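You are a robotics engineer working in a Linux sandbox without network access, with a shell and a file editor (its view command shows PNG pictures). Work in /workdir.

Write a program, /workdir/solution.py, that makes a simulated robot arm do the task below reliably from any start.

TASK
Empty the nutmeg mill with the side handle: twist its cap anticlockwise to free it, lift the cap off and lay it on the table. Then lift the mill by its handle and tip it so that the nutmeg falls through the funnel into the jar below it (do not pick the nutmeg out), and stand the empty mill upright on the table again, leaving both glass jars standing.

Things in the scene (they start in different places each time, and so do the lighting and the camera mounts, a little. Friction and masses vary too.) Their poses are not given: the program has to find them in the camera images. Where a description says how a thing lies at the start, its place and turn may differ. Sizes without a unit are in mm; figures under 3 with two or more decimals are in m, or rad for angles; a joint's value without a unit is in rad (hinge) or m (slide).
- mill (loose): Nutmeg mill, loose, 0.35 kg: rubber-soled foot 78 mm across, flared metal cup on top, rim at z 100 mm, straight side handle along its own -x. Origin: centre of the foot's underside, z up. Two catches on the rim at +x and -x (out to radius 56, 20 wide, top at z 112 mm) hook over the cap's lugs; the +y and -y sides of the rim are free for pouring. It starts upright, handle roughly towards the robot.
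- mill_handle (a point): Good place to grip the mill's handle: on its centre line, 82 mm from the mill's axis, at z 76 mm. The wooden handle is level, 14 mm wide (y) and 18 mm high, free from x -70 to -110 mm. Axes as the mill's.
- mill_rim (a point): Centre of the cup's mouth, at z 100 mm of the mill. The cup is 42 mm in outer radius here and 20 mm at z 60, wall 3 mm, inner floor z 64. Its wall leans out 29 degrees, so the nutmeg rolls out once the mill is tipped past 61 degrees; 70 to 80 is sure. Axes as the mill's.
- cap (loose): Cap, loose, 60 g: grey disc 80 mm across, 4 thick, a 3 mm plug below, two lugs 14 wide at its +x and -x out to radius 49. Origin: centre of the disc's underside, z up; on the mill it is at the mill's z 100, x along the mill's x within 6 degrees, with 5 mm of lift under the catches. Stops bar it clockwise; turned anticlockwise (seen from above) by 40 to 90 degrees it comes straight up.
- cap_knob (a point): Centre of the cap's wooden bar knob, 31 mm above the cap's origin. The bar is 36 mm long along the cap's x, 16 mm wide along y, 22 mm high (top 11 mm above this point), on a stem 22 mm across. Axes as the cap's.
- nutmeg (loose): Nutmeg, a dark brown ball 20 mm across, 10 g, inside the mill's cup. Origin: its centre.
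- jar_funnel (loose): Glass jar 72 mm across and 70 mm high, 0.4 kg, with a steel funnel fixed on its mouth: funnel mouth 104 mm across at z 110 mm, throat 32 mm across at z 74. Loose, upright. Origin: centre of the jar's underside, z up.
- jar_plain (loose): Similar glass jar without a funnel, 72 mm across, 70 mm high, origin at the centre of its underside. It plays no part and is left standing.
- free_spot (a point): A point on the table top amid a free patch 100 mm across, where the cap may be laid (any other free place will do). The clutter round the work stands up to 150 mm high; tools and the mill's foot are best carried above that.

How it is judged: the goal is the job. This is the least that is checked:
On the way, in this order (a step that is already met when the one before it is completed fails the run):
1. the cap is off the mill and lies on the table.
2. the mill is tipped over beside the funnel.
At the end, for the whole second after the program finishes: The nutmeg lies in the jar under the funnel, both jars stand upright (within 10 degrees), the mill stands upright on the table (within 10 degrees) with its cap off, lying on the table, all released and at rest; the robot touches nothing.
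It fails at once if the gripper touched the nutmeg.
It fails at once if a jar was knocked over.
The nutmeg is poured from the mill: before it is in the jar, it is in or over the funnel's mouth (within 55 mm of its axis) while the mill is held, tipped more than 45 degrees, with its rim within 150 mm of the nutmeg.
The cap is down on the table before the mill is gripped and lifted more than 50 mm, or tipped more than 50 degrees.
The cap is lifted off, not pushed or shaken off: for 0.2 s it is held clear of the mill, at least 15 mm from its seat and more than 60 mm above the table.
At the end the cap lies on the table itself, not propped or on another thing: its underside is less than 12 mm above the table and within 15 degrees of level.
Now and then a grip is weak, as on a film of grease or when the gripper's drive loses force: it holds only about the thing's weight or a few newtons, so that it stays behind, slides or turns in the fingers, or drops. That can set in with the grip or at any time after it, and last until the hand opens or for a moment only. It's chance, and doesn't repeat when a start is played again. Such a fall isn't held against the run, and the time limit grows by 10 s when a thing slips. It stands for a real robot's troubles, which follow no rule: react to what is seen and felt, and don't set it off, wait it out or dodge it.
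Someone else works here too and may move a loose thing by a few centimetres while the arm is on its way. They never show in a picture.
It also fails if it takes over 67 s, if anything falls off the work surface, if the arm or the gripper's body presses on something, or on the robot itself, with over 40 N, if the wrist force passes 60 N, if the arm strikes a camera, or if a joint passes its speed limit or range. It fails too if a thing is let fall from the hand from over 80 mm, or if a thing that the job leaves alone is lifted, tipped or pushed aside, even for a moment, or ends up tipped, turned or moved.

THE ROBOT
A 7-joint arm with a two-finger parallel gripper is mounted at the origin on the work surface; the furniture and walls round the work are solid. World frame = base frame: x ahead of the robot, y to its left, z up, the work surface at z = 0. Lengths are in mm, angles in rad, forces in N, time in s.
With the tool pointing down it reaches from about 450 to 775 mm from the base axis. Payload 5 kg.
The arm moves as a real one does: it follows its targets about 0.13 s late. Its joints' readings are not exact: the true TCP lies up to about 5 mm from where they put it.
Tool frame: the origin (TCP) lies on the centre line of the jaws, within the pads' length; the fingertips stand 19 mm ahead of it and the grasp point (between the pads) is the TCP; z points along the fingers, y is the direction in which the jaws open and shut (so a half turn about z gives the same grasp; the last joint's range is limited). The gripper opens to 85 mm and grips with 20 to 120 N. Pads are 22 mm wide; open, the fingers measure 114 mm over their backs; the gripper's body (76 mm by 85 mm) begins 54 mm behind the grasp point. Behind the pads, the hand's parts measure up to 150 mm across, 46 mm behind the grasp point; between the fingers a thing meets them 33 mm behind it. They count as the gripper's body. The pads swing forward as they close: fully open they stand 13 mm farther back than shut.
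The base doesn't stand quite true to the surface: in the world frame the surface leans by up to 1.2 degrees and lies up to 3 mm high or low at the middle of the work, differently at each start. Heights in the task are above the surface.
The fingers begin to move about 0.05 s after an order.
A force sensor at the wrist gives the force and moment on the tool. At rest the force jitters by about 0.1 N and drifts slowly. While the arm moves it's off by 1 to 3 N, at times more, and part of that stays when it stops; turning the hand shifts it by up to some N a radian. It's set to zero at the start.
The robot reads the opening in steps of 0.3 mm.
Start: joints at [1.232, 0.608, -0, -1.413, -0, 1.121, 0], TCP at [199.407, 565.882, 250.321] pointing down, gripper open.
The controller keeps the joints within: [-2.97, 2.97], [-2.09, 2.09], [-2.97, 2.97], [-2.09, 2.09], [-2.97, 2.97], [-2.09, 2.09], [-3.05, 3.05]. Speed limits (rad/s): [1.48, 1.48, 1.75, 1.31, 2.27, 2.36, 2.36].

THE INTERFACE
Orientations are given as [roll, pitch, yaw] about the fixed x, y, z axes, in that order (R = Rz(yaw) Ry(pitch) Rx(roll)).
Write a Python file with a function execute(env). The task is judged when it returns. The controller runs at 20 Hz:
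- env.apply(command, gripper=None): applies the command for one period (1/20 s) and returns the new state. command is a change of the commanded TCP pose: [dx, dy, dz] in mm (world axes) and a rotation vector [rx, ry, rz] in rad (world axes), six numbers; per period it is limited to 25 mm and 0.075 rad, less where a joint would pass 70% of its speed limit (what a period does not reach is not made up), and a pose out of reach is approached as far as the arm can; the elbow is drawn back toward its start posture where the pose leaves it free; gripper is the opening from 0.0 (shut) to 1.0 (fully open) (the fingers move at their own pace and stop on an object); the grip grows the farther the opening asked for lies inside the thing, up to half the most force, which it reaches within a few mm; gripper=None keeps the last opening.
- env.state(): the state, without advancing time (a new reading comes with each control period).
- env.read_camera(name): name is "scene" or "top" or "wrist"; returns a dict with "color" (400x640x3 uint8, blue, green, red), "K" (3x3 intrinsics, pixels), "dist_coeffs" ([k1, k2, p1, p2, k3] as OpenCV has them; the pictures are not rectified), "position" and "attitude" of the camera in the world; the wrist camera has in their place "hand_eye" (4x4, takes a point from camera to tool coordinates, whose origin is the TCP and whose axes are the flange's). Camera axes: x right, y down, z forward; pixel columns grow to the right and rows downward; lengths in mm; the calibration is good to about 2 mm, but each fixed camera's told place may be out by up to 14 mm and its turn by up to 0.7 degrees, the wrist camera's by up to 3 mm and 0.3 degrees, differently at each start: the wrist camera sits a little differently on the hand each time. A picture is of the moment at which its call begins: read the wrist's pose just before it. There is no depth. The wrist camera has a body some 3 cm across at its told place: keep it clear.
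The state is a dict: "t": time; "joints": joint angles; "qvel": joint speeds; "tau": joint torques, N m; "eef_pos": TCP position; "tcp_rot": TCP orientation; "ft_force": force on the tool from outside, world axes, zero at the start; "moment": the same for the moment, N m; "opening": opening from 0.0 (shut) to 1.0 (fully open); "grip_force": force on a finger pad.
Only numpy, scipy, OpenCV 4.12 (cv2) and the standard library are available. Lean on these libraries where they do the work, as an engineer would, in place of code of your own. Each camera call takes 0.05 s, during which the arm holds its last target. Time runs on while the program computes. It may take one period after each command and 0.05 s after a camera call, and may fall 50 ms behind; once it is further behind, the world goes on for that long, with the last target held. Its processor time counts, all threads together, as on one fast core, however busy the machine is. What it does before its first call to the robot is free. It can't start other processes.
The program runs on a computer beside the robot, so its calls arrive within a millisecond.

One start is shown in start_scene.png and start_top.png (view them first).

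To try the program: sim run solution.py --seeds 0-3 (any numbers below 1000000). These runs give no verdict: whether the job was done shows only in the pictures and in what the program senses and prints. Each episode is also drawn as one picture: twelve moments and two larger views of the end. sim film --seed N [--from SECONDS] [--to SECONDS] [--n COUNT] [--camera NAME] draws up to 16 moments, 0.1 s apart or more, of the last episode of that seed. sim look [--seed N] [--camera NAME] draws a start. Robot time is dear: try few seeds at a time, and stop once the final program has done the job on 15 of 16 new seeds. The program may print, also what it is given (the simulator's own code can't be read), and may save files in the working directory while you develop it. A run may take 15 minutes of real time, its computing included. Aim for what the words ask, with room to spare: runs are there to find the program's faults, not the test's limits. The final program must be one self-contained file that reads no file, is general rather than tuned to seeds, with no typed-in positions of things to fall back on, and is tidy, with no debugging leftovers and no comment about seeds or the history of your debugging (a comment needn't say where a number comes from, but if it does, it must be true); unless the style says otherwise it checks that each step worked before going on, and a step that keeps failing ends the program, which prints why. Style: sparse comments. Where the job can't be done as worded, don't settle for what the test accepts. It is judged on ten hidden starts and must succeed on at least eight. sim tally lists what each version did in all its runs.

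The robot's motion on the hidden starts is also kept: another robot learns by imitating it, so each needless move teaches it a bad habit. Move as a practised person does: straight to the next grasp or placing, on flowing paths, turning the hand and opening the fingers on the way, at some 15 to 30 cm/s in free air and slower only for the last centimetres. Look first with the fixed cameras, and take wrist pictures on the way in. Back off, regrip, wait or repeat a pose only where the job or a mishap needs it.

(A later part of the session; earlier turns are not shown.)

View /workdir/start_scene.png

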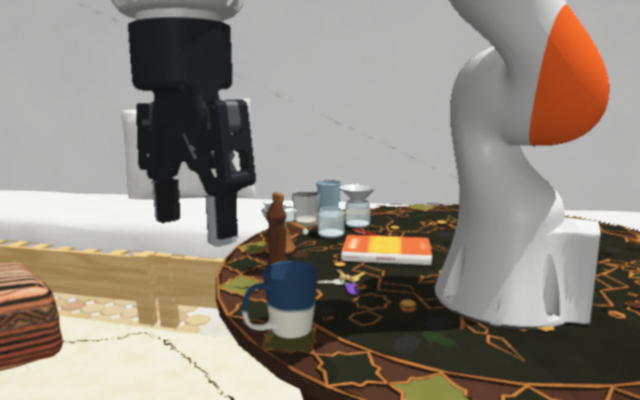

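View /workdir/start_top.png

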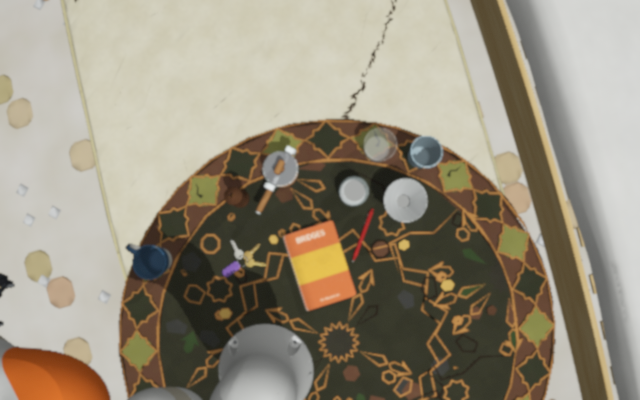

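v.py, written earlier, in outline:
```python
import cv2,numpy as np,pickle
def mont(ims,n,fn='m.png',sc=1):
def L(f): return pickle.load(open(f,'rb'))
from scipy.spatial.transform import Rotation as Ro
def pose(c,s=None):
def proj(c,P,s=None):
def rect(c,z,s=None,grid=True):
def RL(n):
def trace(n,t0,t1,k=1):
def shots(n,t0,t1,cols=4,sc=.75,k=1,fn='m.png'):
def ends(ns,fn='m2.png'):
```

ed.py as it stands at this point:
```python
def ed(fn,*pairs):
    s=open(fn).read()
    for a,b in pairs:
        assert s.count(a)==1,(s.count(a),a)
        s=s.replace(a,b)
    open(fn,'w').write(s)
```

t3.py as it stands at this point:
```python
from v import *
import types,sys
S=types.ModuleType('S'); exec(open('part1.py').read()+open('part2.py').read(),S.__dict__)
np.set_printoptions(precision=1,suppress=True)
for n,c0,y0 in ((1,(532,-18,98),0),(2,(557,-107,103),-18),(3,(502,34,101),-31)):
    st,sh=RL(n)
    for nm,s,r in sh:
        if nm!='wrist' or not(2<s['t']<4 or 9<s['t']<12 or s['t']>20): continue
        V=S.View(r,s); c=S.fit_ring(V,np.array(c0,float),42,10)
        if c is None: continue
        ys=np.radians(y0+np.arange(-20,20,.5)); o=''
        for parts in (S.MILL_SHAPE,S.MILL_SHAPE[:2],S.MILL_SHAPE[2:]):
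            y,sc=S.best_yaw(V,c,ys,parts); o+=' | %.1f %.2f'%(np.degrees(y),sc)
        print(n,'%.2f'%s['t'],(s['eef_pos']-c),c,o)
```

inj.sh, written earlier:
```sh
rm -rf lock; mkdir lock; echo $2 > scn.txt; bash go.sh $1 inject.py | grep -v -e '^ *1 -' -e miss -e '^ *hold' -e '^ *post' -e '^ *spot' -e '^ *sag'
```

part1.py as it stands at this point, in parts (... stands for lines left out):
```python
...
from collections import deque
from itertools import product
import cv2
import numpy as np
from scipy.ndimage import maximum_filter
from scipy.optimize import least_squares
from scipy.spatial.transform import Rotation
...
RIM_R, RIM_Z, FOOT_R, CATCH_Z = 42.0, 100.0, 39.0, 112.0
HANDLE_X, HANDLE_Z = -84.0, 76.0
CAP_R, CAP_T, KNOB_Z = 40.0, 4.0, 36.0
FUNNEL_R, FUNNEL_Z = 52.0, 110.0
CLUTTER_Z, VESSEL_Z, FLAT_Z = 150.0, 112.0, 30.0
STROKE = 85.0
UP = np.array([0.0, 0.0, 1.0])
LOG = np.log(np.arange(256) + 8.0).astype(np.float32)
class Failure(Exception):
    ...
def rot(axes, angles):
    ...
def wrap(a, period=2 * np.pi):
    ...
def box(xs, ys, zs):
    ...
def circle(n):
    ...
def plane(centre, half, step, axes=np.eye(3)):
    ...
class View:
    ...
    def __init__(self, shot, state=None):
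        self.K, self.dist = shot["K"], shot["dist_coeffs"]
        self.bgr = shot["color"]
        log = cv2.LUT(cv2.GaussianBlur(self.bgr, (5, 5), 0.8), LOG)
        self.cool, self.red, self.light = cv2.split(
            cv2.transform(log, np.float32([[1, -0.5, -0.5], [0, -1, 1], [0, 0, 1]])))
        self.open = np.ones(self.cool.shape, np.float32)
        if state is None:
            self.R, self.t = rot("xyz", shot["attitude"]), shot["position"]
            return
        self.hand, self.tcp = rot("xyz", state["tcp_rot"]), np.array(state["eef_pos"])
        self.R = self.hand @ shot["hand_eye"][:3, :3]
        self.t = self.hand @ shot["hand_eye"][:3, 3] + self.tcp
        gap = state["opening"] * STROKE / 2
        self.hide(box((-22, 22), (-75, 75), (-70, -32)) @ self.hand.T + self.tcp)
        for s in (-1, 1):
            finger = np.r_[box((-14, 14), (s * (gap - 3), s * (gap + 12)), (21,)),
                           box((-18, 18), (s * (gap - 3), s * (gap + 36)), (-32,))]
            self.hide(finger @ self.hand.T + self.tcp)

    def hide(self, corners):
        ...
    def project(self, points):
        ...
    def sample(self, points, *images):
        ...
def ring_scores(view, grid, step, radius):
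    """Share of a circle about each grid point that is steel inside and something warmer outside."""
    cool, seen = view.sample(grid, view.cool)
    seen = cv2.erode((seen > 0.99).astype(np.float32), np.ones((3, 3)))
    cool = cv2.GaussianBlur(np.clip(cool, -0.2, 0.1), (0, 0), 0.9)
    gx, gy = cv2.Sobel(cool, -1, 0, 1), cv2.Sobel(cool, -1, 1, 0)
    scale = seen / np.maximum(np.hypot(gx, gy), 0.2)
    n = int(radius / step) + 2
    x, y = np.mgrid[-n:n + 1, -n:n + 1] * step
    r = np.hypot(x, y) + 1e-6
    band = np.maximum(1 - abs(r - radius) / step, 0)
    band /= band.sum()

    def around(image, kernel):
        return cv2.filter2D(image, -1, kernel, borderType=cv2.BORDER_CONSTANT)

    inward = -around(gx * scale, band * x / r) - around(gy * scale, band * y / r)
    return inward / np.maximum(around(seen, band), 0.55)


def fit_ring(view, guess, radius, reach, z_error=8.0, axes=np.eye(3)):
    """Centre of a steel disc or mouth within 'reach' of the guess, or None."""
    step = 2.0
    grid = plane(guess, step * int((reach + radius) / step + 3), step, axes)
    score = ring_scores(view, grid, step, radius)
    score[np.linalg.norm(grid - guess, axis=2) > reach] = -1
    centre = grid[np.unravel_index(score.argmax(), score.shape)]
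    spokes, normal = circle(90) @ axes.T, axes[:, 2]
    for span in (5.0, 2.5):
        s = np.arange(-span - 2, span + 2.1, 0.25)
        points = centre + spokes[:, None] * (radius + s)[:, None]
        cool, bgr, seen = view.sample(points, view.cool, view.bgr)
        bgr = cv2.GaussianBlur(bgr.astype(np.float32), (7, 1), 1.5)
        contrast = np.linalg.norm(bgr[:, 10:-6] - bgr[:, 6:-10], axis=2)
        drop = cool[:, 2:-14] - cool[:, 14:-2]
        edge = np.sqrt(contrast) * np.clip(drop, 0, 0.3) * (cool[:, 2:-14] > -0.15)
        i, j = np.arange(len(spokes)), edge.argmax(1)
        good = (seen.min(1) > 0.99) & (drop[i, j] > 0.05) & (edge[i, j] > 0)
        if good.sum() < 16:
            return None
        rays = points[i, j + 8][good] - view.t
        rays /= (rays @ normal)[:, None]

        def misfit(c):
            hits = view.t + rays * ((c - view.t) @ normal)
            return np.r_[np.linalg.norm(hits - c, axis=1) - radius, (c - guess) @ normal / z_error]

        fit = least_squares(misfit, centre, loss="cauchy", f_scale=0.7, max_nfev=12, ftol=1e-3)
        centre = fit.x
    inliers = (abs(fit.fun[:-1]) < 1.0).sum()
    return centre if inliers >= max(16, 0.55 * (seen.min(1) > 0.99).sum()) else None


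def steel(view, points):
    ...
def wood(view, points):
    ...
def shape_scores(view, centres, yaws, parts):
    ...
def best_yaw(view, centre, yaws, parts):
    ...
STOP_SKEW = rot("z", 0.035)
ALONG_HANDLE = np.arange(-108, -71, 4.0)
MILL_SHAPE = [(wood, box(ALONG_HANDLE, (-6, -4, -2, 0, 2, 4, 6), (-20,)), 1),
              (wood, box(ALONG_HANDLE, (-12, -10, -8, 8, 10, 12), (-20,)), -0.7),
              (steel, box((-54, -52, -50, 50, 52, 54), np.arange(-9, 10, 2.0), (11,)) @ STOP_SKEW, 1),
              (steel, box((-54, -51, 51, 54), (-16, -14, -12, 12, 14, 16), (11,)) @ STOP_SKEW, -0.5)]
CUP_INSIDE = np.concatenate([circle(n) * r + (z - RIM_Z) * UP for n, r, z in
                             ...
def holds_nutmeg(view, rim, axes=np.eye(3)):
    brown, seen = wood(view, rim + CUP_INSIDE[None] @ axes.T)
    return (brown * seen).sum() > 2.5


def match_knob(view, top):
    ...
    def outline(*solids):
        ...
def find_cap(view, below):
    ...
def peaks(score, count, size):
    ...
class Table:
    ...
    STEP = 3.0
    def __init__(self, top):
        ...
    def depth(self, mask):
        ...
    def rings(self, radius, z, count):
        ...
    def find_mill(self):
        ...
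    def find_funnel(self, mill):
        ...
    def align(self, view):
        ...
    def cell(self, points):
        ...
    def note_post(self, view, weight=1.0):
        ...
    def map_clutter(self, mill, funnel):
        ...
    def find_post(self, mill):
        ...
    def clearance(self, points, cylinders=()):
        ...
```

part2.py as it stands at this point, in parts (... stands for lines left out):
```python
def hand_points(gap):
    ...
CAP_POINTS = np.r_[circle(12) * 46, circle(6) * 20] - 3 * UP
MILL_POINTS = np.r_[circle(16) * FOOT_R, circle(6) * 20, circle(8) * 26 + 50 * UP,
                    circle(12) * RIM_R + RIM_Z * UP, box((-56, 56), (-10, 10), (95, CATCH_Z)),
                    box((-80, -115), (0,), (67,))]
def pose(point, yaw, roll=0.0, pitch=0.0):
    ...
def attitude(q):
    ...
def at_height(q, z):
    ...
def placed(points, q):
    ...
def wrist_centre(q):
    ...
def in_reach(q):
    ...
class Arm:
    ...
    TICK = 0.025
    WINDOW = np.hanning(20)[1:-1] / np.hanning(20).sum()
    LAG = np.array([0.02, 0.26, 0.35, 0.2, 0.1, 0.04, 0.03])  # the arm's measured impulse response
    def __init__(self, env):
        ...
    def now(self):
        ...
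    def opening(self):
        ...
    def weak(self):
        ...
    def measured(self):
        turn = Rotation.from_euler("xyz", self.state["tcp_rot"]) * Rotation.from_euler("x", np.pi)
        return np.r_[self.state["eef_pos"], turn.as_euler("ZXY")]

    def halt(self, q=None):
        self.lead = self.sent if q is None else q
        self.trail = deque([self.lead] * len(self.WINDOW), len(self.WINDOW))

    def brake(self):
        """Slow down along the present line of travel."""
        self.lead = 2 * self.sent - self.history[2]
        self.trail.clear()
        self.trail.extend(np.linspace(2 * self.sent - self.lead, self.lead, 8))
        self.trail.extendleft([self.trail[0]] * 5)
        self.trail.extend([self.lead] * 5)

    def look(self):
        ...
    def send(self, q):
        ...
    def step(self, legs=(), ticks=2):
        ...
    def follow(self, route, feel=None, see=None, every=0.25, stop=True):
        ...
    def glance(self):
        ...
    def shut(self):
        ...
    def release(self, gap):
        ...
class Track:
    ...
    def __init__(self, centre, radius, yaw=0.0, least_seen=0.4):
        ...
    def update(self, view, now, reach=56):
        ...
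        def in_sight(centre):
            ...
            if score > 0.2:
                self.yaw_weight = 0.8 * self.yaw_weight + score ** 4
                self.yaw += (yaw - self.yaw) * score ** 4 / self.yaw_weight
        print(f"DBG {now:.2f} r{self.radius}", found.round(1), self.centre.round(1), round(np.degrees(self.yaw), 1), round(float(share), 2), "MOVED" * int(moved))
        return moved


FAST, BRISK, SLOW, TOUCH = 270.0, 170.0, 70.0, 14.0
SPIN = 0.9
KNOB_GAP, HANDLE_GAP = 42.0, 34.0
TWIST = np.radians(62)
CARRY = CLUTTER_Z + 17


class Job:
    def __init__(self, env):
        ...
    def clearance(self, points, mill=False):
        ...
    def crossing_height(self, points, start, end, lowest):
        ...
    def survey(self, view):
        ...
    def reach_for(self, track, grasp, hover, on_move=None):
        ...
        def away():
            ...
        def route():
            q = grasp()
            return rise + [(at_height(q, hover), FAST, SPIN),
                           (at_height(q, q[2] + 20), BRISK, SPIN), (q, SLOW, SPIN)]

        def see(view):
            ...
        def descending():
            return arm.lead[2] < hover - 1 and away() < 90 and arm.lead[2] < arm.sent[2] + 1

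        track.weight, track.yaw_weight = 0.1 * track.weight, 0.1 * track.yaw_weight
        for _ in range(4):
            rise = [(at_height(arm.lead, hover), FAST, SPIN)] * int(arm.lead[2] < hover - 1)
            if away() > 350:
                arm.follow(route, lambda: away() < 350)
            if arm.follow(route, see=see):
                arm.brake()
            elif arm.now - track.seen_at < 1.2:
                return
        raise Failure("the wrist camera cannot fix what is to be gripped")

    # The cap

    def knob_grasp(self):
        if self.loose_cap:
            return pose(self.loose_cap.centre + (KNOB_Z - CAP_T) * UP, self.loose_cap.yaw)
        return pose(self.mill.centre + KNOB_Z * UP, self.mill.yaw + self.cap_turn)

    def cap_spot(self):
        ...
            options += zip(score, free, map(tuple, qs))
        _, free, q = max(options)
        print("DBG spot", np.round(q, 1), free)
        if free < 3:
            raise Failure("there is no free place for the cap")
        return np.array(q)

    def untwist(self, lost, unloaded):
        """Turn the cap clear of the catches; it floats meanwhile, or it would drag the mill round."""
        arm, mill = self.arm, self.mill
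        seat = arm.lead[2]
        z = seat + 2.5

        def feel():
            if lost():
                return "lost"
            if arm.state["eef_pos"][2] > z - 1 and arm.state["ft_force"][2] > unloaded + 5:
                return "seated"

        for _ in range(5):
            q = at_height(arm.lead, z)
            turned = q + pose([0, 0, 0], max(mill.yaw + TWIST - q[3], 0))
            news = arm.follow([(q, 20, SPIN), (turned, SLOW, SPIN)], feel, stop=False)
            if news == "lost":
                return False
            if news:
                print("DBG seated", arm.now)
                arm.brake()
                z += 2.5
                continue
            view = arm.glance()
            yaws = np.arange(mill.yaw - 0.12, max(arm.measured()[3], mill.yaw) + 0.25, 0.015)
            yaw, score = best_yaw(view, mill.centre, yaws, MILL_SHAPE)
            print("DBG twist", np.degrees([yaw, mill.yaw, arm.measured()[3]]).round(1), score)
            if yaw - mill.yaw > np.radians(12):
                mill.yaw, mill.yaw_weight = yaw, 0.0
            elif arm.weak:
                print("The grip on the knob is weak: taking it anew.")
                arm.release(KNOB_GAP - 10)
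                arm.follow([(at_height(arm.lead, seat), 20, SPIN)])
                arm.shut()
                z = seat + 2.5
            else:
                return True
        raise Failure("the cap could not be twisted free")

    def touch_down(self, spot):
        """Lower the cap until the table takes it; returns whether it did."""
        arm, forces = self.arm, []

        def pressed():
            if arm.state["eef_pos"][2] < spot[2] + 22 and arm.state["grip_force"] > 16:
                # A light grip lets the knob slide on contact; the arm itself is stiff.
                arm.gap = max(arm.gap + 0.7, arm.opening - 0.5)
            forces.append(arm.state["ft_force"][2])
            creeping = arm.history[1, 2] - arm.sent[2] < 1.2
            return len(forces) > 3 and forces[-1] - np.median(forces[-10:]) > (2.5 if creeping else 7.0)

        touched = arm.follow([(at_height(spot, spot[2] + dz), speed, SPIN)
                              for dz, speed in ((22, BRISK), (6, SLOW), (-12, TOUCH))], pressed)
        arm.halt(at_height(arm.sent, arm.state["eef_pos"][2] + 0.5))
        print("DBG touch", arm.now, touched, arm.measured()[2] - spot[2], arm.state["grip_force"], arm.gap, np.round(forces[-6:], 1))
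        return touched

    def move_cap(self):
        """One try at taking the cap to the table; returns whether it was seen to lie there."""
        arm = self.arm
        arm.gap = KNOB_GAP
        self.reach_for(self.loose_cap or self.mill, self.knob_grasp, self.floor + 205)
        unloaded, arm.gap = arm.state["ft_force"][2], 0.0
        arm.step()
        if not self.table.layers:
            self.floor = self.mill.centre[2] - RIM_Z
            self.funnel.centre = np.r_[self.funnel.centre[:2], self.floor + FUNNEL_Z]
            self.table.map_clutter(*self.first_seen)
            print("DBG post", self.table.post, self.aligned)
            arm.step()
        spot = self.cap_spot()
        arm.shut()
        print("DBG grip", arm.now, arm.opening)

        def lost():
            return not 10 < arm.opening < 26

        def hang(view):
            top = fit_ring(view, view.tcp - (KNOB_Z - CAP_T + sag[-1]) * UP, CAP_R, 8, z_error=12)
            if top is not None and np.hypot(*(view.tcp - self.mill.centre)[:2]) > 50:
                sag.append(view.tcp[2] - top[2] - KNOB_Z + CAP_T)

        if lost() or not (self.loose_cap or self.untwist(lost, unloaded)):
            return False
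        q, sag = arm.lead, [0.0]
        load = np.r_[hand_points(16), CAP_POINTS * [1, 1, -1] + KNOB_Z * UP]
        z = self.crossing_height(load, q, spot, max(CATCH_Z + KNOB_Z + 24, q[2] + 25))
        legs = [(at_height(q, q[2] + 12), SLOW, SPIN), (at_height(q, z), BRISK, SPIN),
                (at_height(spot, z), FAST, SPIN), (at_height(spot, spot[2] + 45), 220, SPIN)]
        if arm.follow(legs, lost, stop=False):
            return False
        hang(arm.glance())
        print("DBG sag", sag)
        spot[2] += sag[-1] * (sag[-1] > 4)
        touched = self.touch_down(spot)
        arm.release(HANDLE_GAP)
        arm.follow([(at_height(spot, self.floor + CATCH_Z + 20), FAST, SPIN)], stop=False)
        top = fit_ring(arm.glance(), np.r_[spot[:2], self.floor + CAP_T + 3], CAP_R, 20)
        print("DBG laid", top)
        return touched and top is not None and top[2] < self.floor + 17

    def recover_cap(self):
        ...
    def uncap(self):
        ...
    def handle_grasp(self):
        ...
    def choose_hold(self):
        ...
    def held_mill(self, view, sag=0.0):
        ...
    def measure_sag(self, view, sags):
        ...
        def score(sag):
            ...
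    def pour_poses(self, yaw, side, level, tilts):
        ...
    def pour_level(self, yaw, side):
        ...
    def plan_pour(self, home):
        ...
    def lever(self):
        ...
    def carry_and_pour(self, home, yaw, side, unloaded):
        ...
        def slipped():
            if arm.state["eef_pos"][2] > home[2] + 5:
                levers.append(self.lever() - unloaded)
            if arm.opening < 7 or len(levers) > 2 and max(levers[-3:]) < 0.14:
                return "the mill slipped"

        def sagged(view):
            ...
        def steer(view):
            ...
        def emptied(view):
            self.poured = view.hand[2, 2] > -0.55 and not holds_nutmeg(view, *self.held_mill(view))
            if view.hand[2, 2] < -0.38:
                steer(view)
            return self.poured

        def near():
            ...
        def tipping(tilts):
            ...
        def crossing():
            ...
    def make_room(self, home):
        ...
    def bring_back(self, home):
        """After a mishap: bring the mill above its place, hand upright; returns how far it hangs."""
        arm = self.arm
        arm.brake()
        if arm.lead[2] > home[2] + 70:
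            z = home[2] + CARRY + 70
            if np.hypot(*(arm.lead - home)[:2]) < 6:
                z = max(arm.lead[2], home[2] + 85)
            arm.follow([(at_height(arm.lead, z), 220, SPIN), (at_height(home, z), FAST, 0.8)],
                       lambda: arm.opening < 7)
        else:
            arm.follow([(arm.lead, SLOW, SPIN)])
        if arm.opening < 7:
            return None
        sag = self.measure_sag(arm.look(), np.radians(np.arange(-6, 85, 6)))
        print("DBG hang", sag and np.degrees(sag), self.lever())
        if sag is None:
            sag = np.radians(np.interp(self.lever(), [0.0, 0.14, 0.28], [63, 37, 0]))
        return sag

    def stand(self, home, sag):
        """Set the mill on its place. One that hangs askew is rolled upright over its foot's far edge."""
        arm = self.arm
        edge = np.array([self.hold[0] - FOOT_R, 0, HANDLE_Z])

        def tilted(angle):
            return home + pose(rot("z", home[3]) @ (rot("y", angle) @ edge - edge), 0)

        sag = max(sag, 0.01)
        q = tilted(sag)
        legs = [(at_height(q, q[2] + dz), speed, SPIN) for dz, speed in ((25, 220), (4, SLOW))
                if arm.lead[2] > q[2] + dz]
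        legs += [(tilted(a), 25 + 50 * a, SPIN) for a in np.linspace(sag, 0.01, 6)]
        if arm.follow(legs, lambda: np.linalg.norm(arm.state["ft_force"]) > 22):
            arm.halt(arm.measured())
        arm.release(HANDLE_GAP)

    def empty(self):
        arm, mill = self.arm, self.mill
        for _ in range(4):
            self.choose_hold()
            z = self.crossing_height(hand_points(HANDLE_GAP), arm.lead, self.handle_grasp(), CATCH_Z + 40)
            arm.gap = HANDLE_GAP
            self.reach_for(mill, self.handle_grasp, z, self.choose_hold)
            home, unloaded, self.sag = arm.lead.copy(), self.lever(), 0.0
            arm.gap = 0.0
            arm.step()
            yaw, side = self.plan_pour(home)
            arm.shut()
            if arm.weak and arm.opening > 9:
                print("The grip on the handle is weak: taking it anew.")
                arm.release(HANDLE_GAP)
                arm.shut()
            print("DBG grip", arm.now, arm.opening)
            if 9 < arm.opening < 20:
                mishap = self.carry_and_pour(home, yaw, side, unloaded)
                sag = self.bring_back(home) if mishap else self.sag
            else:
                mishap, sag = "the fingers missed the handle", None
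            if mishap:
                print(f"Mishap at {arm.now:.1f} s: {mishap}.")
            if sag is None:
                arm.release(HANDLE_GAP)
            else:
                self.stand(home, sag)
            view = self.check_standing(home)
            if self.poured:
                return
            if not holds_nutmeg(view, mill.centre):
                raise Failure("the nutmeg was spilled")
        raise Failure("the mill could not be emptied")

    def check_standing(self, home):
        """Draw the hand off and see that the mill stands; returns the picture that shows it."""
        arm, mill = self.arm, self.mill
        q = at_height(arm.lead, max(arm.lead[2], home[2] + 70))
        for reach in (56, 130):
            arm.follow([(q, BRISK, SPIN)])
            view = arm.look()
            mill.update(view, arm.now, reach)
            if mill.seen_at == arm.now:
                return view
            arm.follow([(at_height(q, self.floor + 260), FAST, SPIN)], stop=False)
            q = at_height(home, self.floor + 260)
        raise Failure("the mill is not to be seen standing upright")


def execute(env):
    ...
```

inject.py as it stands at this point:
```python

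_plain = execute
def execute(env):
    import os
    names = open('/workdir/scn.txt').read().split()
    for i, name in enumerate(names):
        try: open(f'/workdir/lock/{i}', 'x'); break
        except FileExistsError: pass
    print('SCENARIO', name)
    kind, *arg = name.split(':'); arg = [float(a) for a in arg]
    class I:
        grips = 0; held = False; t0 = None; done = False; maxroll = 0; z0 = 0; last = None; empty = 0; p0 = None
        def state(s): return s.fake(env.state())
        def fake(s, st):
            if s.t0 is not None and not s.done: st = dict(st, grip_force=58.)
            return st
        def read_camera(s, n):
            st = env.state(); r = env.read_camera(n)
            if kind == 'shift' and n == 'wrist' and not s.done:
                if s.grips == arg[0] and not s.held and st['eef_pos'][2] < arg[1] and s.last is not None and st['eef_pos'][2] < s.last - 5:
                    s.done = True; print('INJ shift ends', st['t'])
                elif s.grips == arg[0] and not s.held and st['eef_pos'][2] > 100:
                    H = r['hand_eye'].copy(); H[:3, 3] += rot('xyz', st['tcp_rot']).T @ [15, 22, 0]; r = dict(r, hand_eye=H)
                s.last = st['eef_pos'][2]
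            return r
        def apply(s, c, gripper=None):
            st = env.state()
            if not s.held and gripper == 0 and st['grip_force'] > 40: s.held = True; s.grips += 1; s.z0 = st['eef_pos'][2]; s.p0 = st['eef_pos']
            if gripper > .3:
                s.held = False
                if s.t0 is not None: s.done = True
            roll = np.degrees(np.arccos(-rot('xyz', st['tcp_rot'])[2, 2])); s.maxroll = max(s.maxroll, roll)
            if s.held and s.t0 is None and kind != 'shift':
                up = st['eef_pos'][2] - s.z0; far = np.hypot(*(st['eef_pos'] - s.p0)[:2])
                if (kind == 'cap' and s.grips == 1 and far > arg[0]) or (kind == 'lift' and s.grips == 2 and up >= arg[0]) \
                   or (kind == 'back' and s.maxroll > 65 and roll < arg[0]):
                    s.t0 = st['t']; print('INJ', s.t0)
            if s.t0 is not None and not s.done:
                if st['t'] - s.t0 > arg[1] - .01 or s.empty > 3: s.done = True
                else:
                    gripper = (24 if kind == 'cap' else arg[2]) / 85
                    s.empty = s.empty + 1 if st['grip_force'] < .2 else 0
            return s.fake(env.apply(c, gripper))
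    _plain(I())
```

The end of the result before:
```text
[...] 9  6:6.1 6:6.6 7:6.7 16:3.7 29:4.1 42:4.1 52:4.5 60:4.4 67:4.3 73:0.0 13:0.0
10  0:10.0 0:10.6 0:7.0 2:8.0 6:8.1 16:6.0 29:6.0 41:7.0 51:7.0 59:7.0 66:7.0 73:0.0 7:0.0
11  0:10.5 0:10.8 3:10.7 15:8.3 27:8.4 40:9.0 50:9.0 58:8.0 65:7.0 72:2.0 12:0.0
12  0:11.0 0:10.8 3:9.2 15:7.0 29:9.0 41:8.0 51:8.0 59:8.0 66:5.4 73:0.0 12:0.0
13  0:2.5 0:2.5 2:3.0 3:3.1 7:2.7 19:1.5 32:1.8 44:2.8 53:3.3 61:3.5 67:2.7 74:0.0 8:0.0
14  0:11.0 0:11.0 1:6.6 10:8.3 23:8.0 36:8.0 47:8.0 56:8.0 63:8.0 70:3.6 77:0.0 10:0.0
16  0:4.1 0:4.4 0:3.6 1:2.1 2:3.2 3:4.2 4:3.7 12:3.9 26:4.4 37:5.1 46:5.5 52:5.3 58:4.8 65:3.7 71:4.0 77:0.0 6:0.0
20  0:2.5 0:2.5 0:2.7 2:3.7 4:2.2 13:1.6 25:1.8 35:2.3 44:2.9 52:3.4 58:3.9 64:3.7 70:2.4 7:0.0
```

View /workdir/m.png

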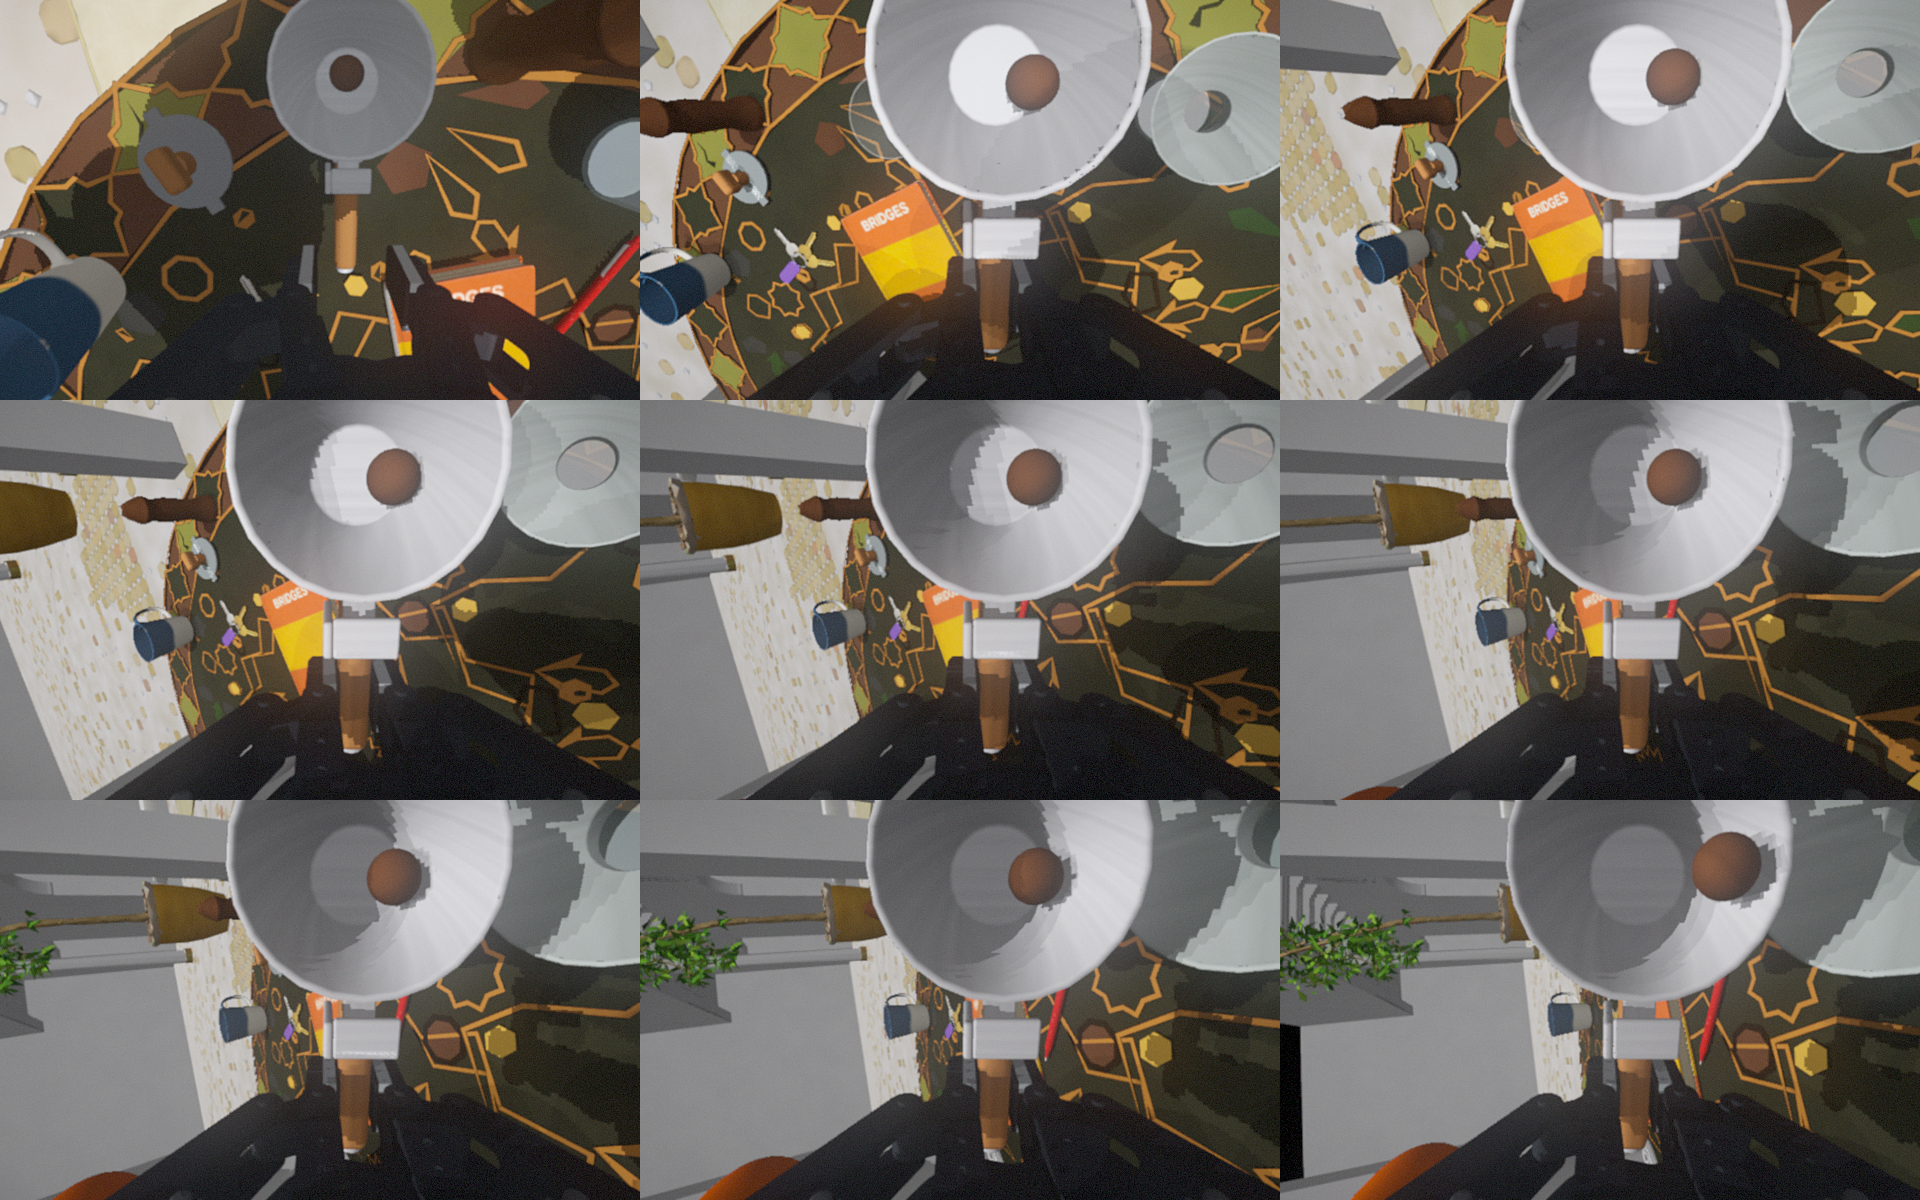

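```bash
cd /workdir; cat > t9.py <<'E'
from v import *
import types,sys,pickle,os
S=types.ModuleType('S'); exec(open('part1.py').read()+open('part2.py').read(),S.__dict__)
np.set_printoptions(precision=0,suppress=True,linewidth=200)
import re
F={9:(475,-191,110),10:(505,-390,112),11:(574,-94,108.5),12:None,13:None,14:None,16:(429,-453,111.5),20:(439,-457,117),5:(516,-454,112),2:(523.5,-395.5,112),3:(363,-396.5,106)}
tot=np.zeros(3)
for n,f in F.items():
    st,sh=RL(n); J=S.Job.__new__(S.Job); J.hold=(-84,0) if n!=9 else (-89,.105); Vs=[]
    for nm,s,r in sh:
        if nm!='wrist' or s['t']<{13:13.75,20:14.4,16:14.75}.get(n,11) or s['opening']>.2: continue
        V=S.View(r,s); rim,ax=J.held_mill(V); V.nut=S.holds_nutmeg(V,rim,ax); V.hide(rim+S.circle(16)@ax.T*45); V.roll=np.degrees(np.arccos(-V.hand[2,2])); Vs.append(V)
    if f is None:
        V=[V for V in Vs if V.roll>55][0]; lip=J.held_mill(V)[0]; f=S.fit_ring(V,np.r_[lip[:2],110],52,56,3)
        if f is None: V=[V for V in Vs if V.roll>45][0]; f=S.fit_ring(V,np.r_[lip[:2],110],52,56,3)
    f=np.array(f,float); l=''
    for V in Vs:
        share=V.sample(f+S.circle(24)*52)[0].mean()
        if share<.15 or V.roll>68: l+=' (%.0f%s)'%(V.roll,'*'*int(V.nut)); continue
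        e=[]
        for k in range(4):
            a=k*np.pi/2+.4; c=S.fit_ring(V,f+np.array([np.cos(a),np.sin(a),0])*30,52,56,3); e.append(np.nan if c is None else np.linalg.norm((c-f)[:2]))
        e=np.array(e); tot+=[(e<7).sum(),np.isnan(e).sum(),(e>=7).sum()]
        l+=' %.0f%s/%.2f:%s'%(V.roll,'*'*int(V.nut),share,''.join('-' if x!=x else 'o' if x<7 else 'X' for x in e))
    print(n,l)
print(tot)
E
python3 t9.py; python3 - <<'E'
from ed import ed
ed('part1.py',
("""    brown, seen = wood(view, rim + CUP_INSIDE[None] @ axes.T)
    return (brown * seen).sum() > 2.5
""","""    warmth, seen = view.sample(rim + CUP_INSIDE[None] @ axes.T, view.red - view.cool)
    warmth = warmth[seen > 0.99]
    return (warmth > np.median(warmth) + 0.13).sum() >= 2
"""),
("        self.open = np.ones","        self.metal = self.cool + 0.2 * np.minimum(self.light - 4.8, 0)  # glare greys the dark table\n        self.open = np.ones"),
("    cool, seen = view.sample(grid, view.cool)\n    seen = cv2.erode","    cool, seen = view.sample(grid, view.metal)\n    seen = cv2.erode"),
("np.clip(cool, -0.2, 0.1)","np.clip(cool, -0.3, 0.1)"),
("cool, bgr, seen = view.sample(points, view.cool, view.bgr)","cool, bgr, seen = view.sample(points, view.metal, view.bgr)"),
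("(cool[:, 2:-14] > -0.15)","(cool[:, 2:-14] > -0.22)"),
)
E
python3 t9.py; python3 t3.py | cut -c1-60 | head -40
```

```text
9  6*/0.21:---- 6*/0.21:oooo 7*/0.29:oooo 16*/0.22:oooo 29*/0.21:oooo 42*/0.21:oooo 52*/0.21:oooo 60*/0.21:oooo 67*/0.21:oooo (73) 13/0.25:oooo
10  (0*) (0*) (0*) (2*) 6*/0.42:XXXX 16*/0.29:XXXX 29*/0.33:XXXX 41*/0.33:XXXX 51*/0.33:XXXX 59*/0.33:XXXX 66*/0.33:XXXX (73) (7)
11  0*/0.25:---- 0*/0.42:oooo 3*/0.50:oooo 15*/0.29:oooo 27*/0.25:oooo 40*/0.29:oooo 50*/0.25:oooo 58*/0.21:oooo 65*/0.21:oooo (72) 12/0.38:oooo
12  0*/0.46:oooo 0*/0.79:oooo 3*/0.71:oooo 15*/0.75:oooo 29*/0.50:oooo 41*/0.38:oooo 51*/0.25:oooo 59*/0.21:oooo 66*/0.21:oooo (73) 12/0.75:oooo
13  61*/0.46:oooo 67*/0.46:oooo (74) 8/0.75:oooo
14  (0*) 0*/0.50:oooo 1*/0.92:oooo 10*/0.71:oooo 23*/0.54:oooo 36*/0.33:oooo 47*/0.25:oooo 56*/0.21:oooo 63*/0.21:oooo (70*) (77) 10/0.62:oooo
16  4*/0.54:oooo (12*) 26*/0.21:---- 37*/0.71:oooo 46*/0.58:oooo 52*/0.42:oooo 58*/0.38:oooo 65*/0.33:oooo (71*) (77) (6)
20  25/0.38:-oo- 35/0.25:---- 44*/0.21:---- 52*/0.17:---- 58*/0.17:---- 64*/0.17:---- (70) (7)
5  (0*) (0*) (0*) (2*) (3*) 5*/0.33:XXXX 15*/0.38:oooo 27*/0.42:oooo 40*/0.46:oooo 51*/0.38:oooo 60*/0.38:oooo 67*/0.29:oooo (73) (5)
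2  (0*) (0*) (2*) (11*) 21*/0.17:---- 31*/0.29:oooo 38*/0.38:oooo 42*/0.38:oooo 42*/0.46:oooo 45*/0.42:oooo 55*/0.38:oooo 63*/0.33:oooo (69*) (76) (7)
3  (0*) (0*) (2*) (8*) (14*) (21*) (29*) 36*/0.29:oooo 41*/0.47:oooo 42*/0.42:oooo 42*/0.46:oooo 44*/0.42:oooo 52*/0.25:oooo 60*/0.21:oooo 66*/0.21:o--- (73) (5)
[267.  41.  32.]
9  6*/0.21:---- 6*/0.21:oooo 7*/0.29:oooo 16*/0.22:oooo 29*/0.21:oooo 42*/0.21:oooo 52*/0.21:oooo 60*/0.21:oooo 67*/0.21:oooo (73) 13/0.25:oooo
10  (0*) (0*) (0*) (2*) 6*/0.42:XXXX 16*/0.29:XXXX 29*/0.33:XXXX 41*/0.33:XXXX 51*/0.33:XXXX 59*/0.33:XXXX 66*/0.33:XXXX (73) (7)
11  0*/0.25:---- 0*/0.42:oooo 3*/0.50:oooo 15*/0.29:oooo 27*/0.25:oooo 40*/0.29:oooo 50*/0.25:oooo 58*/0.21:oooo 65*/0.21:oooo (72*) 12/0.38:oooo
12  0*/0.46:oooo 0*/0.78:oooo 3*/0.74:oooo 15*/0.75:oooo 29*/0.50:oooo 41*/0.38:oooo 51*/0.25:oooo 59*/0.21:oooo 66*/0.21:oooo (73) 12/0.75:oooo
13  61*/0.46:oooo 67*/0.51:oooo (74) 8/0.76:oooo
14  (0*) 0*/0.50:oooo 1*/0.92:oooo 10*/0.71:oooo 23*/0.54:oooo 36*/0.33:oooo 47*/0.25:oooo 56*/0.21:oooo 63*/0.21:oooo (70*) (77) 10/0.63:oooo
16  4*/0.54:oooo (12*) 26*/0.21:---- 37*/0.71:oooo 46*/0.58:oooo 52*/0.42:oooo 58*/0.38:oooo 65*/0.33:oooo (71*) (77) (6)
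20  25*/0.38:oooo 35*/0.25:oooo 44*/0.21:oooo 52*/0.17:---- 58*/0.17:---- 64*/0.17:---- (70*) (7)
5  (0*) (0*) (0*) (2*) (3*) 5*/0.33:X-XX 15*/0.38:oooo 27*/0.42:oooo 40*/0.46:oooo 51*/0.38:oooo 60*/0.38:oooo 67*/0.29:oooo (73) (5)
2  (0*) (0*) (2*) (11*) 21*/0.17:---- 31*/0.29:oooo 38*/0.38:oooo 42*/0.38:oooo 42*/0.46:oooo 45*/0.42:oooo 55*/0.38:oooo 63*/0.33:oooo (69*) (76) (7)
3  (0*) (0*) (2*) (8*) (14*) (21*) (29*) 36*/0.29:oooo 41*/0.47:oooo 42*/0.42:oooo 42*/0.46:oooo 44*/0.42:oooo 52*/0.25:oooo 60*/0.21:oooo 66*/0.21:o--- (73) (5)
[277.  32.  31.]
1 2.15 [-107.3  189.8  120.9] [534.4 -23.8  97.9]  | -1.3 0.
1 2.40 [-71.3 125.4 114.8] [531.6 -17.9  99.7]  | 1.4 0.85 |
1 2.65 [-38.1  67.  111.3] [531.8 -18.   98.9]  | 1.9 0.52 |
1 2.90 [ -8.8  15.3 102.6] [531.8 -17.7  98.7]  | -0.0 0.65 
1 3.15 [-0.4  0.3 74.4] [531.8 -17.8  98.3]  | -0.4 0.38 | -
1 3.40 [-0.1 -0.3 51.3] [531.8 -17.7  98.4]  | -0.5 0.38 | -
1 3.65 [-0.2 -0.2 42.9] [531.9 -17.7  98.5]  | -0.4 0.37 | -
1 9.30 [ -94.3 -101.1    3.8] [532.6 -18.7  97.7]  | -1.5 0.
1 9.55 [-92.6 -85.3  47.1] [532.5 -18.8  98.3]  | -0.9 0.88 
1 9.80 [-88.8 -45.4  53.8] [532.4 -18.4  97.8]  | -1.1 1.01 
1 10.05 [-85.2  -9.4  43.9] [532.4 -18.1  97.8]  | -0.3 0.93
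1 10.30 [-84.6  -2.6  11.3] [532.5 -17.9  97.9]  | -0.6 0.78
1 10.55 [-84.5  -2.7 -13.4] [532.5 -17.9  98. ]  | -0.5 0.45
1 10.80 [-84.5  -2.7 -23.3] [532.6 -18.   98.3]  | -0.7 0.26
1 11.45 [-84.5  -1.9 -24. ] [532.7 -18.6  98.2]  | -6.9 0.08
1 20.65 [-83.3  -1.4  49.5] [531.7 -19.   98. ]  | 0.0 0.99 
2 2.70 [-71.3 133.8 110.6] [ 557.7 -107.3  103.7]  | -16.0 0
2 2.95 [-39.9  73.8 107.8] [ 557.3 -107.   102.4]  | -20.1 0
2 3.20 [ -9.6  18.4 100.1] [ 557.  -106.1  103. ]  | -16.3 0
2 3.45 [ 0.1 -0.3 71.8] [ 557.  -106.   103.2]  | -17.1 0.31
2 3.70 [ 0.5 -0.4 50.9] [ 556.7 -106.3  101.2]  | -16.9 0.30
2 9.80 [-76.7 124.1  76.9] [ 558.  -108.6  101.7]  | -16.1 0
2 10.05 [-78.9  57.9  74.8] [ 557.8 -106.9  102.7]  | -18.1 
2 10.30 [-80.   27.3  50.5] [ 557.7 -106.3  103. ]  | -17.2 
2 10.55 [-80.2  25.   10.5] [ 557.9 -106.4  103.1]  | -17.4 
2 10.80 [-80.3  24.7 -15.5] [ 557.8 -106.5  103.3]  | -18.8 
2 11.05 [-80.3  24.9 -23.9] [ 557.8 -106.6  103.3]  | -20.3 
2 11.30 [-80.   25.5 -24.3] [ 557.8 -106.4  103.3]  | -20.4 
2 11.55 [-79.6  26.6 -24.2] [ 557.8 -106.4  103.3]  | -20.5 
2 11.80 [-79.1  27.9 -24.2] [ 557.7 -106.4  103.4]  | -20.2 
2 21.30 [-76.5  31.5  41.6] [ 556.  -108.1  103.2]  | -21.3 
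3 2.10 [-77.3 144.8 114.2] [501.2  32.4 102.9]  | -30.0 0.88
3 2.35 [-46.6  84.5 110.1] [501.5  33.1 101.9]  | -30.9 0.84
3 2.60 [-16.   26.4 104.2] [502.   34.1 101.9]  | -31.8 0.94
3 2.85 [-0.9 -0.8 81.5] [501.6  35.3 100.6]  | -31.5 0.34 | 
3 3.10 [ 0.  -2.2 54.9] [501.5  35.5 100.4]  | -31.3 0.34 | 
3 3.35 [ 0.1 -1.8 44.1] [501.6  35.6 100.9]  | -31.4 0.35 | 
3 9.10 [-89.  132.4  53.6] [501.1  32.4 100.3]  | -30.6 0.68
3 9.35 [-75.2 112.5  53.1] [501.6  33.9 100.9]  | -30.7 0.77
3 9.60 [-70.8  69.6  50.8] [501.8  34.6 101.3]  | -31.8 0.91
```

```bash
cd /workdir; python3 - <<'E'
from ed import ed
ed('part2.py',
("""    def brake(self):""","""    def freeze(self):
        \"\"\"Stop at once, where the hand is now.\"\"\"
        self.halt(self.measured())

    def brake(self):"""),
("""            if arm.follow(route, see=see):
                arm.brake()""","""            if arm.follow(route, lambda: np.linalg.norm(arm.state["ft_force"]) > 18 and descending(), see):
                arm.freeze()"""),
("(at_height(q, q[2] + 20), BRISK, SPIN), (q, SLOW, SPIN)]","(at_height(q, q[2] + 28), BRISK, SPIN), (q, SLOW, SPIN)]"),
("return arm.lead[2] < hover - 1 and away() < 90 and arm.lead[2] < arm.sent[2] + 1","return arm.lead[2] < min(hover - 1, arm.sent[2] + 1) and away() < 90"),
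("""    def touch_down(self, spot):""","""    def cap_lost(self):
        return not 10 < self.arm.opening < 26

    def touch_down(self, spot):"""),
("""        def pressed():
            if arm.state["eef_pos"][2] < spot[2] + 22 and arm.state["grip_force"] > 16:
                # A light grip lets the knob slide on contact; the arm itself is stiff.
                arm.gap = max(arm.gap + 0.7, arm.opening - 0.5)
            forces.append(arm.state["ft_force"][2])
            creeping = arm.history[1, 2] - arm.sent[2] < 1.2
            return len(forces) > 3 and forces[-1] - np.median(forces[-10:]) > (2.5 if creeping else 7.0)

        touched = arm.follow(""","""        def feel():
            if self.cap_lost():
                return "lost"
            forces.append(arm.state["ft_force"][2])
            if arm.state["eef_pos"][2] < spot[2] + 35 and arm.state["grip_force"] > 20 and len(forces) % 2:
                # A light grip lets the knob slide on contact; the arm itself is stiff.
                arm.gap = max(arm.gap + 0.7, arm.opening)
            creeping = arm.history[1, 2] - arm.sent[2] < 1.2
            if len(forces) > 3 and forces[-1] - np.median(forces[-10:]) > (2.5 if creeping else 7.0):
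                return "touched"

        news = arm.follow("""),
("(-12, TOUCH))], pressed)","(-12, TOUCH))], feel)"),
("arm.now, touched, arm.measured()[2] - spot[2]","arm.now, news, arm.measured()[2] - spot[2]"),
("        return touched\n",'        return news == "touched"\n'),
("""        def lost():
            return not 10 < arm.opening < 26

        def hang(view):
            top = fit_ring(view, view.tcp - (KNOB_Z - CAP_T + sag[-1]) * UP, CAP_R, 8, z_error=12)
            if top is not None and np.hypot(*(view.tcp - self.mill.centre)[:2]) > 50:
                sag.append(view.tcp[2] - top[2] - KNOB_Z + CAP_T)

        if lost() or not (self.loose_cap or self.untwist(lost, unloaded)):
            return False
        q, sag = arm.lead, [0.0]
""","""        if self.cap_lost() or not (self.loose_cap or self.untwist(unloaded)):
            return False
        q = arm.lead
"""),
("arm.follow(legs, lost, stop=False)","arm.follow(legs, self.cap_lost, stop=False)"),
("""        hang(arm.glance())
        print("DBG sag", sag)
        spot[2] += sag[-1] * (sag[-1] > 4)
        touched = self.touch_down(spot)
        arm.release(HANDLE_GAP)
""","""        spot[2] += self.cap_slide(arm.glance())
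        if not self.touch_down(spot):
            return False
        arm.release(HANDLE_GAP)
"""),
("return touched and top is not None and","return top is not None and"),
("""    def move_cap(self):""","""    def cap_slide(self, view):
        \"\"\"How far the cap has slid down in the fingers.\"\"\"
        expected = view.tcp - (KNOB_Z - CAP_T) * UP
        top = fit_ring(view, expected, CAP_R, 8, z_error=12)
        print("DBG slide", None if top is None else expected - top)
        return 0.0 if top is None or expected[2] - top[2] < 4 else expected[2] - top[2]

    def move_cap(self):"""),
("def untwist(self, lost, unloaded)","def untwist(self, unloaded)"),
("            if lost():\n                return \"lost\"\n            if arm.state[\"eef_pos\"][2] > z","            if self.cap_lost():\n                return \"lost\"\n            if arm.state[\"eef_pos\"][2] > z"),
("70.0, 14.0","70.0, 12.0"),
("""            if arm.state["eef_pos"][2] > home[2] + 5:
                levers.append(self.lever() - unloaded)
            if arm.opening < 7 or len(levers) > 2 and max(levers[-3:]) < 0.14:
""","""            lift = arm.state["eef_pos"][2] - home[2]
            if lift > 2.5:
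                levers.append(self.lever() - unloaded)
            n = 2 if lift < 70 else 9  # sideways acceleration upsets the moment for a while
            if arm.opening < 7 or arm.weak or len(levers) >= n and max(levers[-n:]) < 0.13:
"""),
("view.hand[2, 2] > -0.55 and","view.hand[2, 2] > -0.42 and"),
("""        arm.brake()
        if arm.lead[2] > home[2] + 70:
            z = home[2] + CARRY + 70
            if np.hypot(*(arm.lead - home)[:2]) < 6:
                z = max(arm.lead[2], home[2] + 85)
            arm.follow([(at_height(arm.lead, z), 220, SPIN), (at_height(home, z), FAST, 0.8)],
                       lambda: arm.opening < 7)
        else:
            arm.follow([(arm.lead, SLOW, SPIN)])
        if arm.opening < 7:
            return None
""","""        if arm.state["eef_pos"][2] < home[2] + 70:
            arm.freeze()
            return 0.0
        arm.brake()
        z = home[2] + CARRY + 70
        if np.hypot(*(arm.lead - home)[:2]) < 6:
            z = max(arm.lead[2], home[2] + 85)
        if arm.follow([(at_height(arm.lead, z), 220, SPIN), (at_height(home, z), FAST, 0.8)],
                      lambda: arm.opening < 7):
            arm.brake()
            return 0.0
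"""),
("""        if arm.follow(legs, lambda: np.linalg.norm(arm.state["ft_force"]) > 22):
            arm.halt(arm.measured())
""","""        if arm.opening < 7 or arm.follow(
                legs, lambda: arm.opening < 7 or np.linalg.norm(arm.state["ft_force"]) > 22):
            arm.freeze()
"""),
("""mishap, sag = "the fingers missed the handle", None""","""mishap, sag = "the fingers missed the handle", 0.0"""),
("""            if sag is None:
                arm.release(HANDLE_GAP)
            else:
                self.stand(home, sag)
""","""            self.stand(home, sag)
"""),
("""        q = at_height(arm.lead, max(arm.lead[2], home[2] + 70))
        for reach in (56, 130):
            arm.follow([(q, BRISK, SPIN)])
            view = arm.look()
            mill.update(view, arm.now, reach)
            if mill.seen_at == arm.now:
                return view
            arm.follow([(at_height(q, self.floor + 260), FAST, SPIN)], stop=False)
            q = at_height(home, self.floor + 260)
""","""        q, high = at_height(arm.lead, max(arm.lead[2], home[2] + 70)), max(arm.lead[2], self.floor + 260)
        for goals, reach in (([q], 56), ([at_height(q, high), at_height(home, high)], 130)):
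            arm.follow([(goal, BRISK, SPIN) for goal in goals])
            view = arm.look()
            mill.update(view, arm.now, reach)
            if mill.seen_at == arm.now:
                return view
"""),
)
ed('inject.py',("gripper = (24 if kind == 'cap' else arg[2]) / 85","gripper = (22.6 if kind == 'cap' else arg[2]) / 85"),("s.empty > 3","s.empty > (3 if kind == 'cap' else 1)"),
("s.done = True; print('INJ shift ends', st['t'])","s.done = True; print('INJ shift ends', st['t'], st['eef_pos'])"),
("s.last is not None and st['eef_pos'][2] < s.last - 5","s.last is not None and st['eef_pos'][2] < s.last - 5 and s.last > arg[1]"),
("and st['eef_pos'][2] > 100:","and st['eef_pos'][2] > (100 if s.grips == 0 else 125):"))
E
bash inj.sh 17-22 "cap:35:0.25 lift:-1:99:13.9 lift:110:0.1:13.9 lift:25:99:13.9 shift:0:192 shift:1:140"
```

```text
seed 17: ran (28.6 s)
  : {'wrist_N': 33.87, 'joint_speed': 0.56}
    LOG 23
    SCENARIO lift:110:0.1:13.9
    grip 4.3 18.32775175644028
    twist [-18.7 -21.9  26.7] 0.2541058
    slide [ 0.05580859 -0.1108988   0.19541866]
    touch 8.75 touched 0.9356247694765898 20.076865553855896 20.427751756440276 [-0.3 -0.1 -0.3 -0.  -0.6 26. ]
    laid [429.03050265  77.88104813  12.26735621]
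    grip 11.4 13.006791569086651
    INJ 12.55
    hang 23.340011116712695 0.22625172407193855
    Mishap at 13.5 s: the mill slipped.
    grip 19.2 13.006791569086651
    ed 22.7 98 73.2273411908049
    Done: the cap is off, the nutmeg poured and the mill standing.
seed 18: ran (23.85 s)
  : {'wrist_N': 18.73, 'joint_speed': 0.56}; upsets: ['jar_funnel was moved 35 mm at 3.0 s']
    LOG 22
    SCENARIO lift:-1:99:13.9
    3.25 r52.0 [ 512.5 -121.8  113.7] [ 512.5 -121.8  113.7] 0.0 1.0 MOVED
    grip 3.95 18.03214285714286
    twist [-24.1 -31.2  17.5] 0.22916667
    slide [0.75951691 0.76302539 1.34953935]
    touch 8.2 touched -2.136505128249091 11.804993748664856 20.832142857142856 [-0.2 -0.5 -0.2 -0.3 -0.2 12.9]
    laid [428.2046104  139.99921063  11.77321713]
    INJ 10.8
    grip 10.85 13.006791569086651
    Mishap at 11.2 s: the mill slipped.
    grip 14.2 13.006791569086651
    ed 17.95 98 -75.7111726940658
    Done: the cap is off, the nutmeg poured and the mill standing.
seed 19: stopped at 12.60 s: the arm or the gripper's body pressed on something with over 40 N (gripper body on mill_c17) (12.6 s, 0.06 s of it while the program computed)
  : {'wrist_N': 22.62, 'joint_speed': 0.54}
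    LOG 24
    SCENARIO lift:25:99:13.9
    grip 4.0583 18.91896955503513
    twist [-33.1 -31.8  16.9] 0.2561225
    slide [-0.06450922 -1.19232428 -0.41332753]
    touch 8.2083 touched -0.9119542397395577 13.35779920220375 21.018969555035127 [-1.1 -1.1 -0.8 -1.  -1.1 18.8]
    laid [438.34286257 133.05943145  10.89932138]
    grip 10.8083 13.006791569086651
    INJ 11.4583
    Mishap at 11.6 s: the mill slipped.
seed 20: ran (10.53 s, 0.28 s of it while the program computed)
  : {'wrist_N': 11.35, 'joint_speed': 0.52}
    LOG 21
    SCENARIO cap:35:0.25
    grip 4.15 18.32775175644028
    twist [-6.1 -7.  41.7] 0.22916667
    INJ 6.35
    Stopped: the cap slipped and is not to be seen the right way up.
seed 21: ran (23.05 s, 0.05 s of it while the program computed)
  : {'wrist_N': 14.49, 'joint_speed': 0.56}
    LOG 25
    SCENARIO shift:0:192
    INJ shift ends 2.75 [509.41682451 106.53329978 172.83195622]
    2.75 r42.0 [494.4  83.5  99.5] [494.4  83.5  99.5] -19.3 0.63 MOVED
    grip 4.4 18.623360655737706
    twist [-17.9 -19.6  29.1] 0.25
    slide [-0.32922473  0.8804701   0.57159764]
    touch 8.45 touched -0.36267048703161464 19.067410826683044 20.427751756440276 [-0.3 -0.6 -0.6 -0.5 -0.3  2.4]
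    laid [402.30511774 212.12276215   6.22476682]
    grip 11.05 13.006791569086651
    13.35 r52.0 doubt [ 501.93219027 -422.34747082  110.00760323] 0.22
    13.65 r52.0 [ 501.3 -422.8  110.1] [ 501.3 -422.8  110.1] 0.0 0.29 MOVED
    ed 16.0 98 -73.86634428007224
    Done: the cap is off, the nutmeg poured and the mill standing.
seed 22: ran (21.45 s)
  : {'wrist_N': 20.71, 'joint_speed': 0.53}
    LOG 26
    SCENARIO shift:1:140
    grip 4.25 18.623360655737706
    twist [ 3.6  3.8 52.5] 0.25
    slide [-0.40070938  1.11267029  1.67858587]
    touch 9.05 touched -1.5518093232684222 16.417728066444397 20.723360655737704 [-0.2  0.1 -0.1 -0.2 -0.4  7.9]
    INJ shift ends 9.6 [410.92112091 149.97445537  59.77867199]
    laid [411.48331844 148.93117284   1.98630821]
    grip 11.95 13.006791569086651
    ed 15.45 98 71.82912403566219
    Done: the cap is off, the nutmeg poured and the mill standing.
6 run
version 10, dev.py: 6 runs, on seeds 17-22; peak wrist force 34 N, highest fall 46 mm, largest shift of a thing to be left alone 0 mm
```

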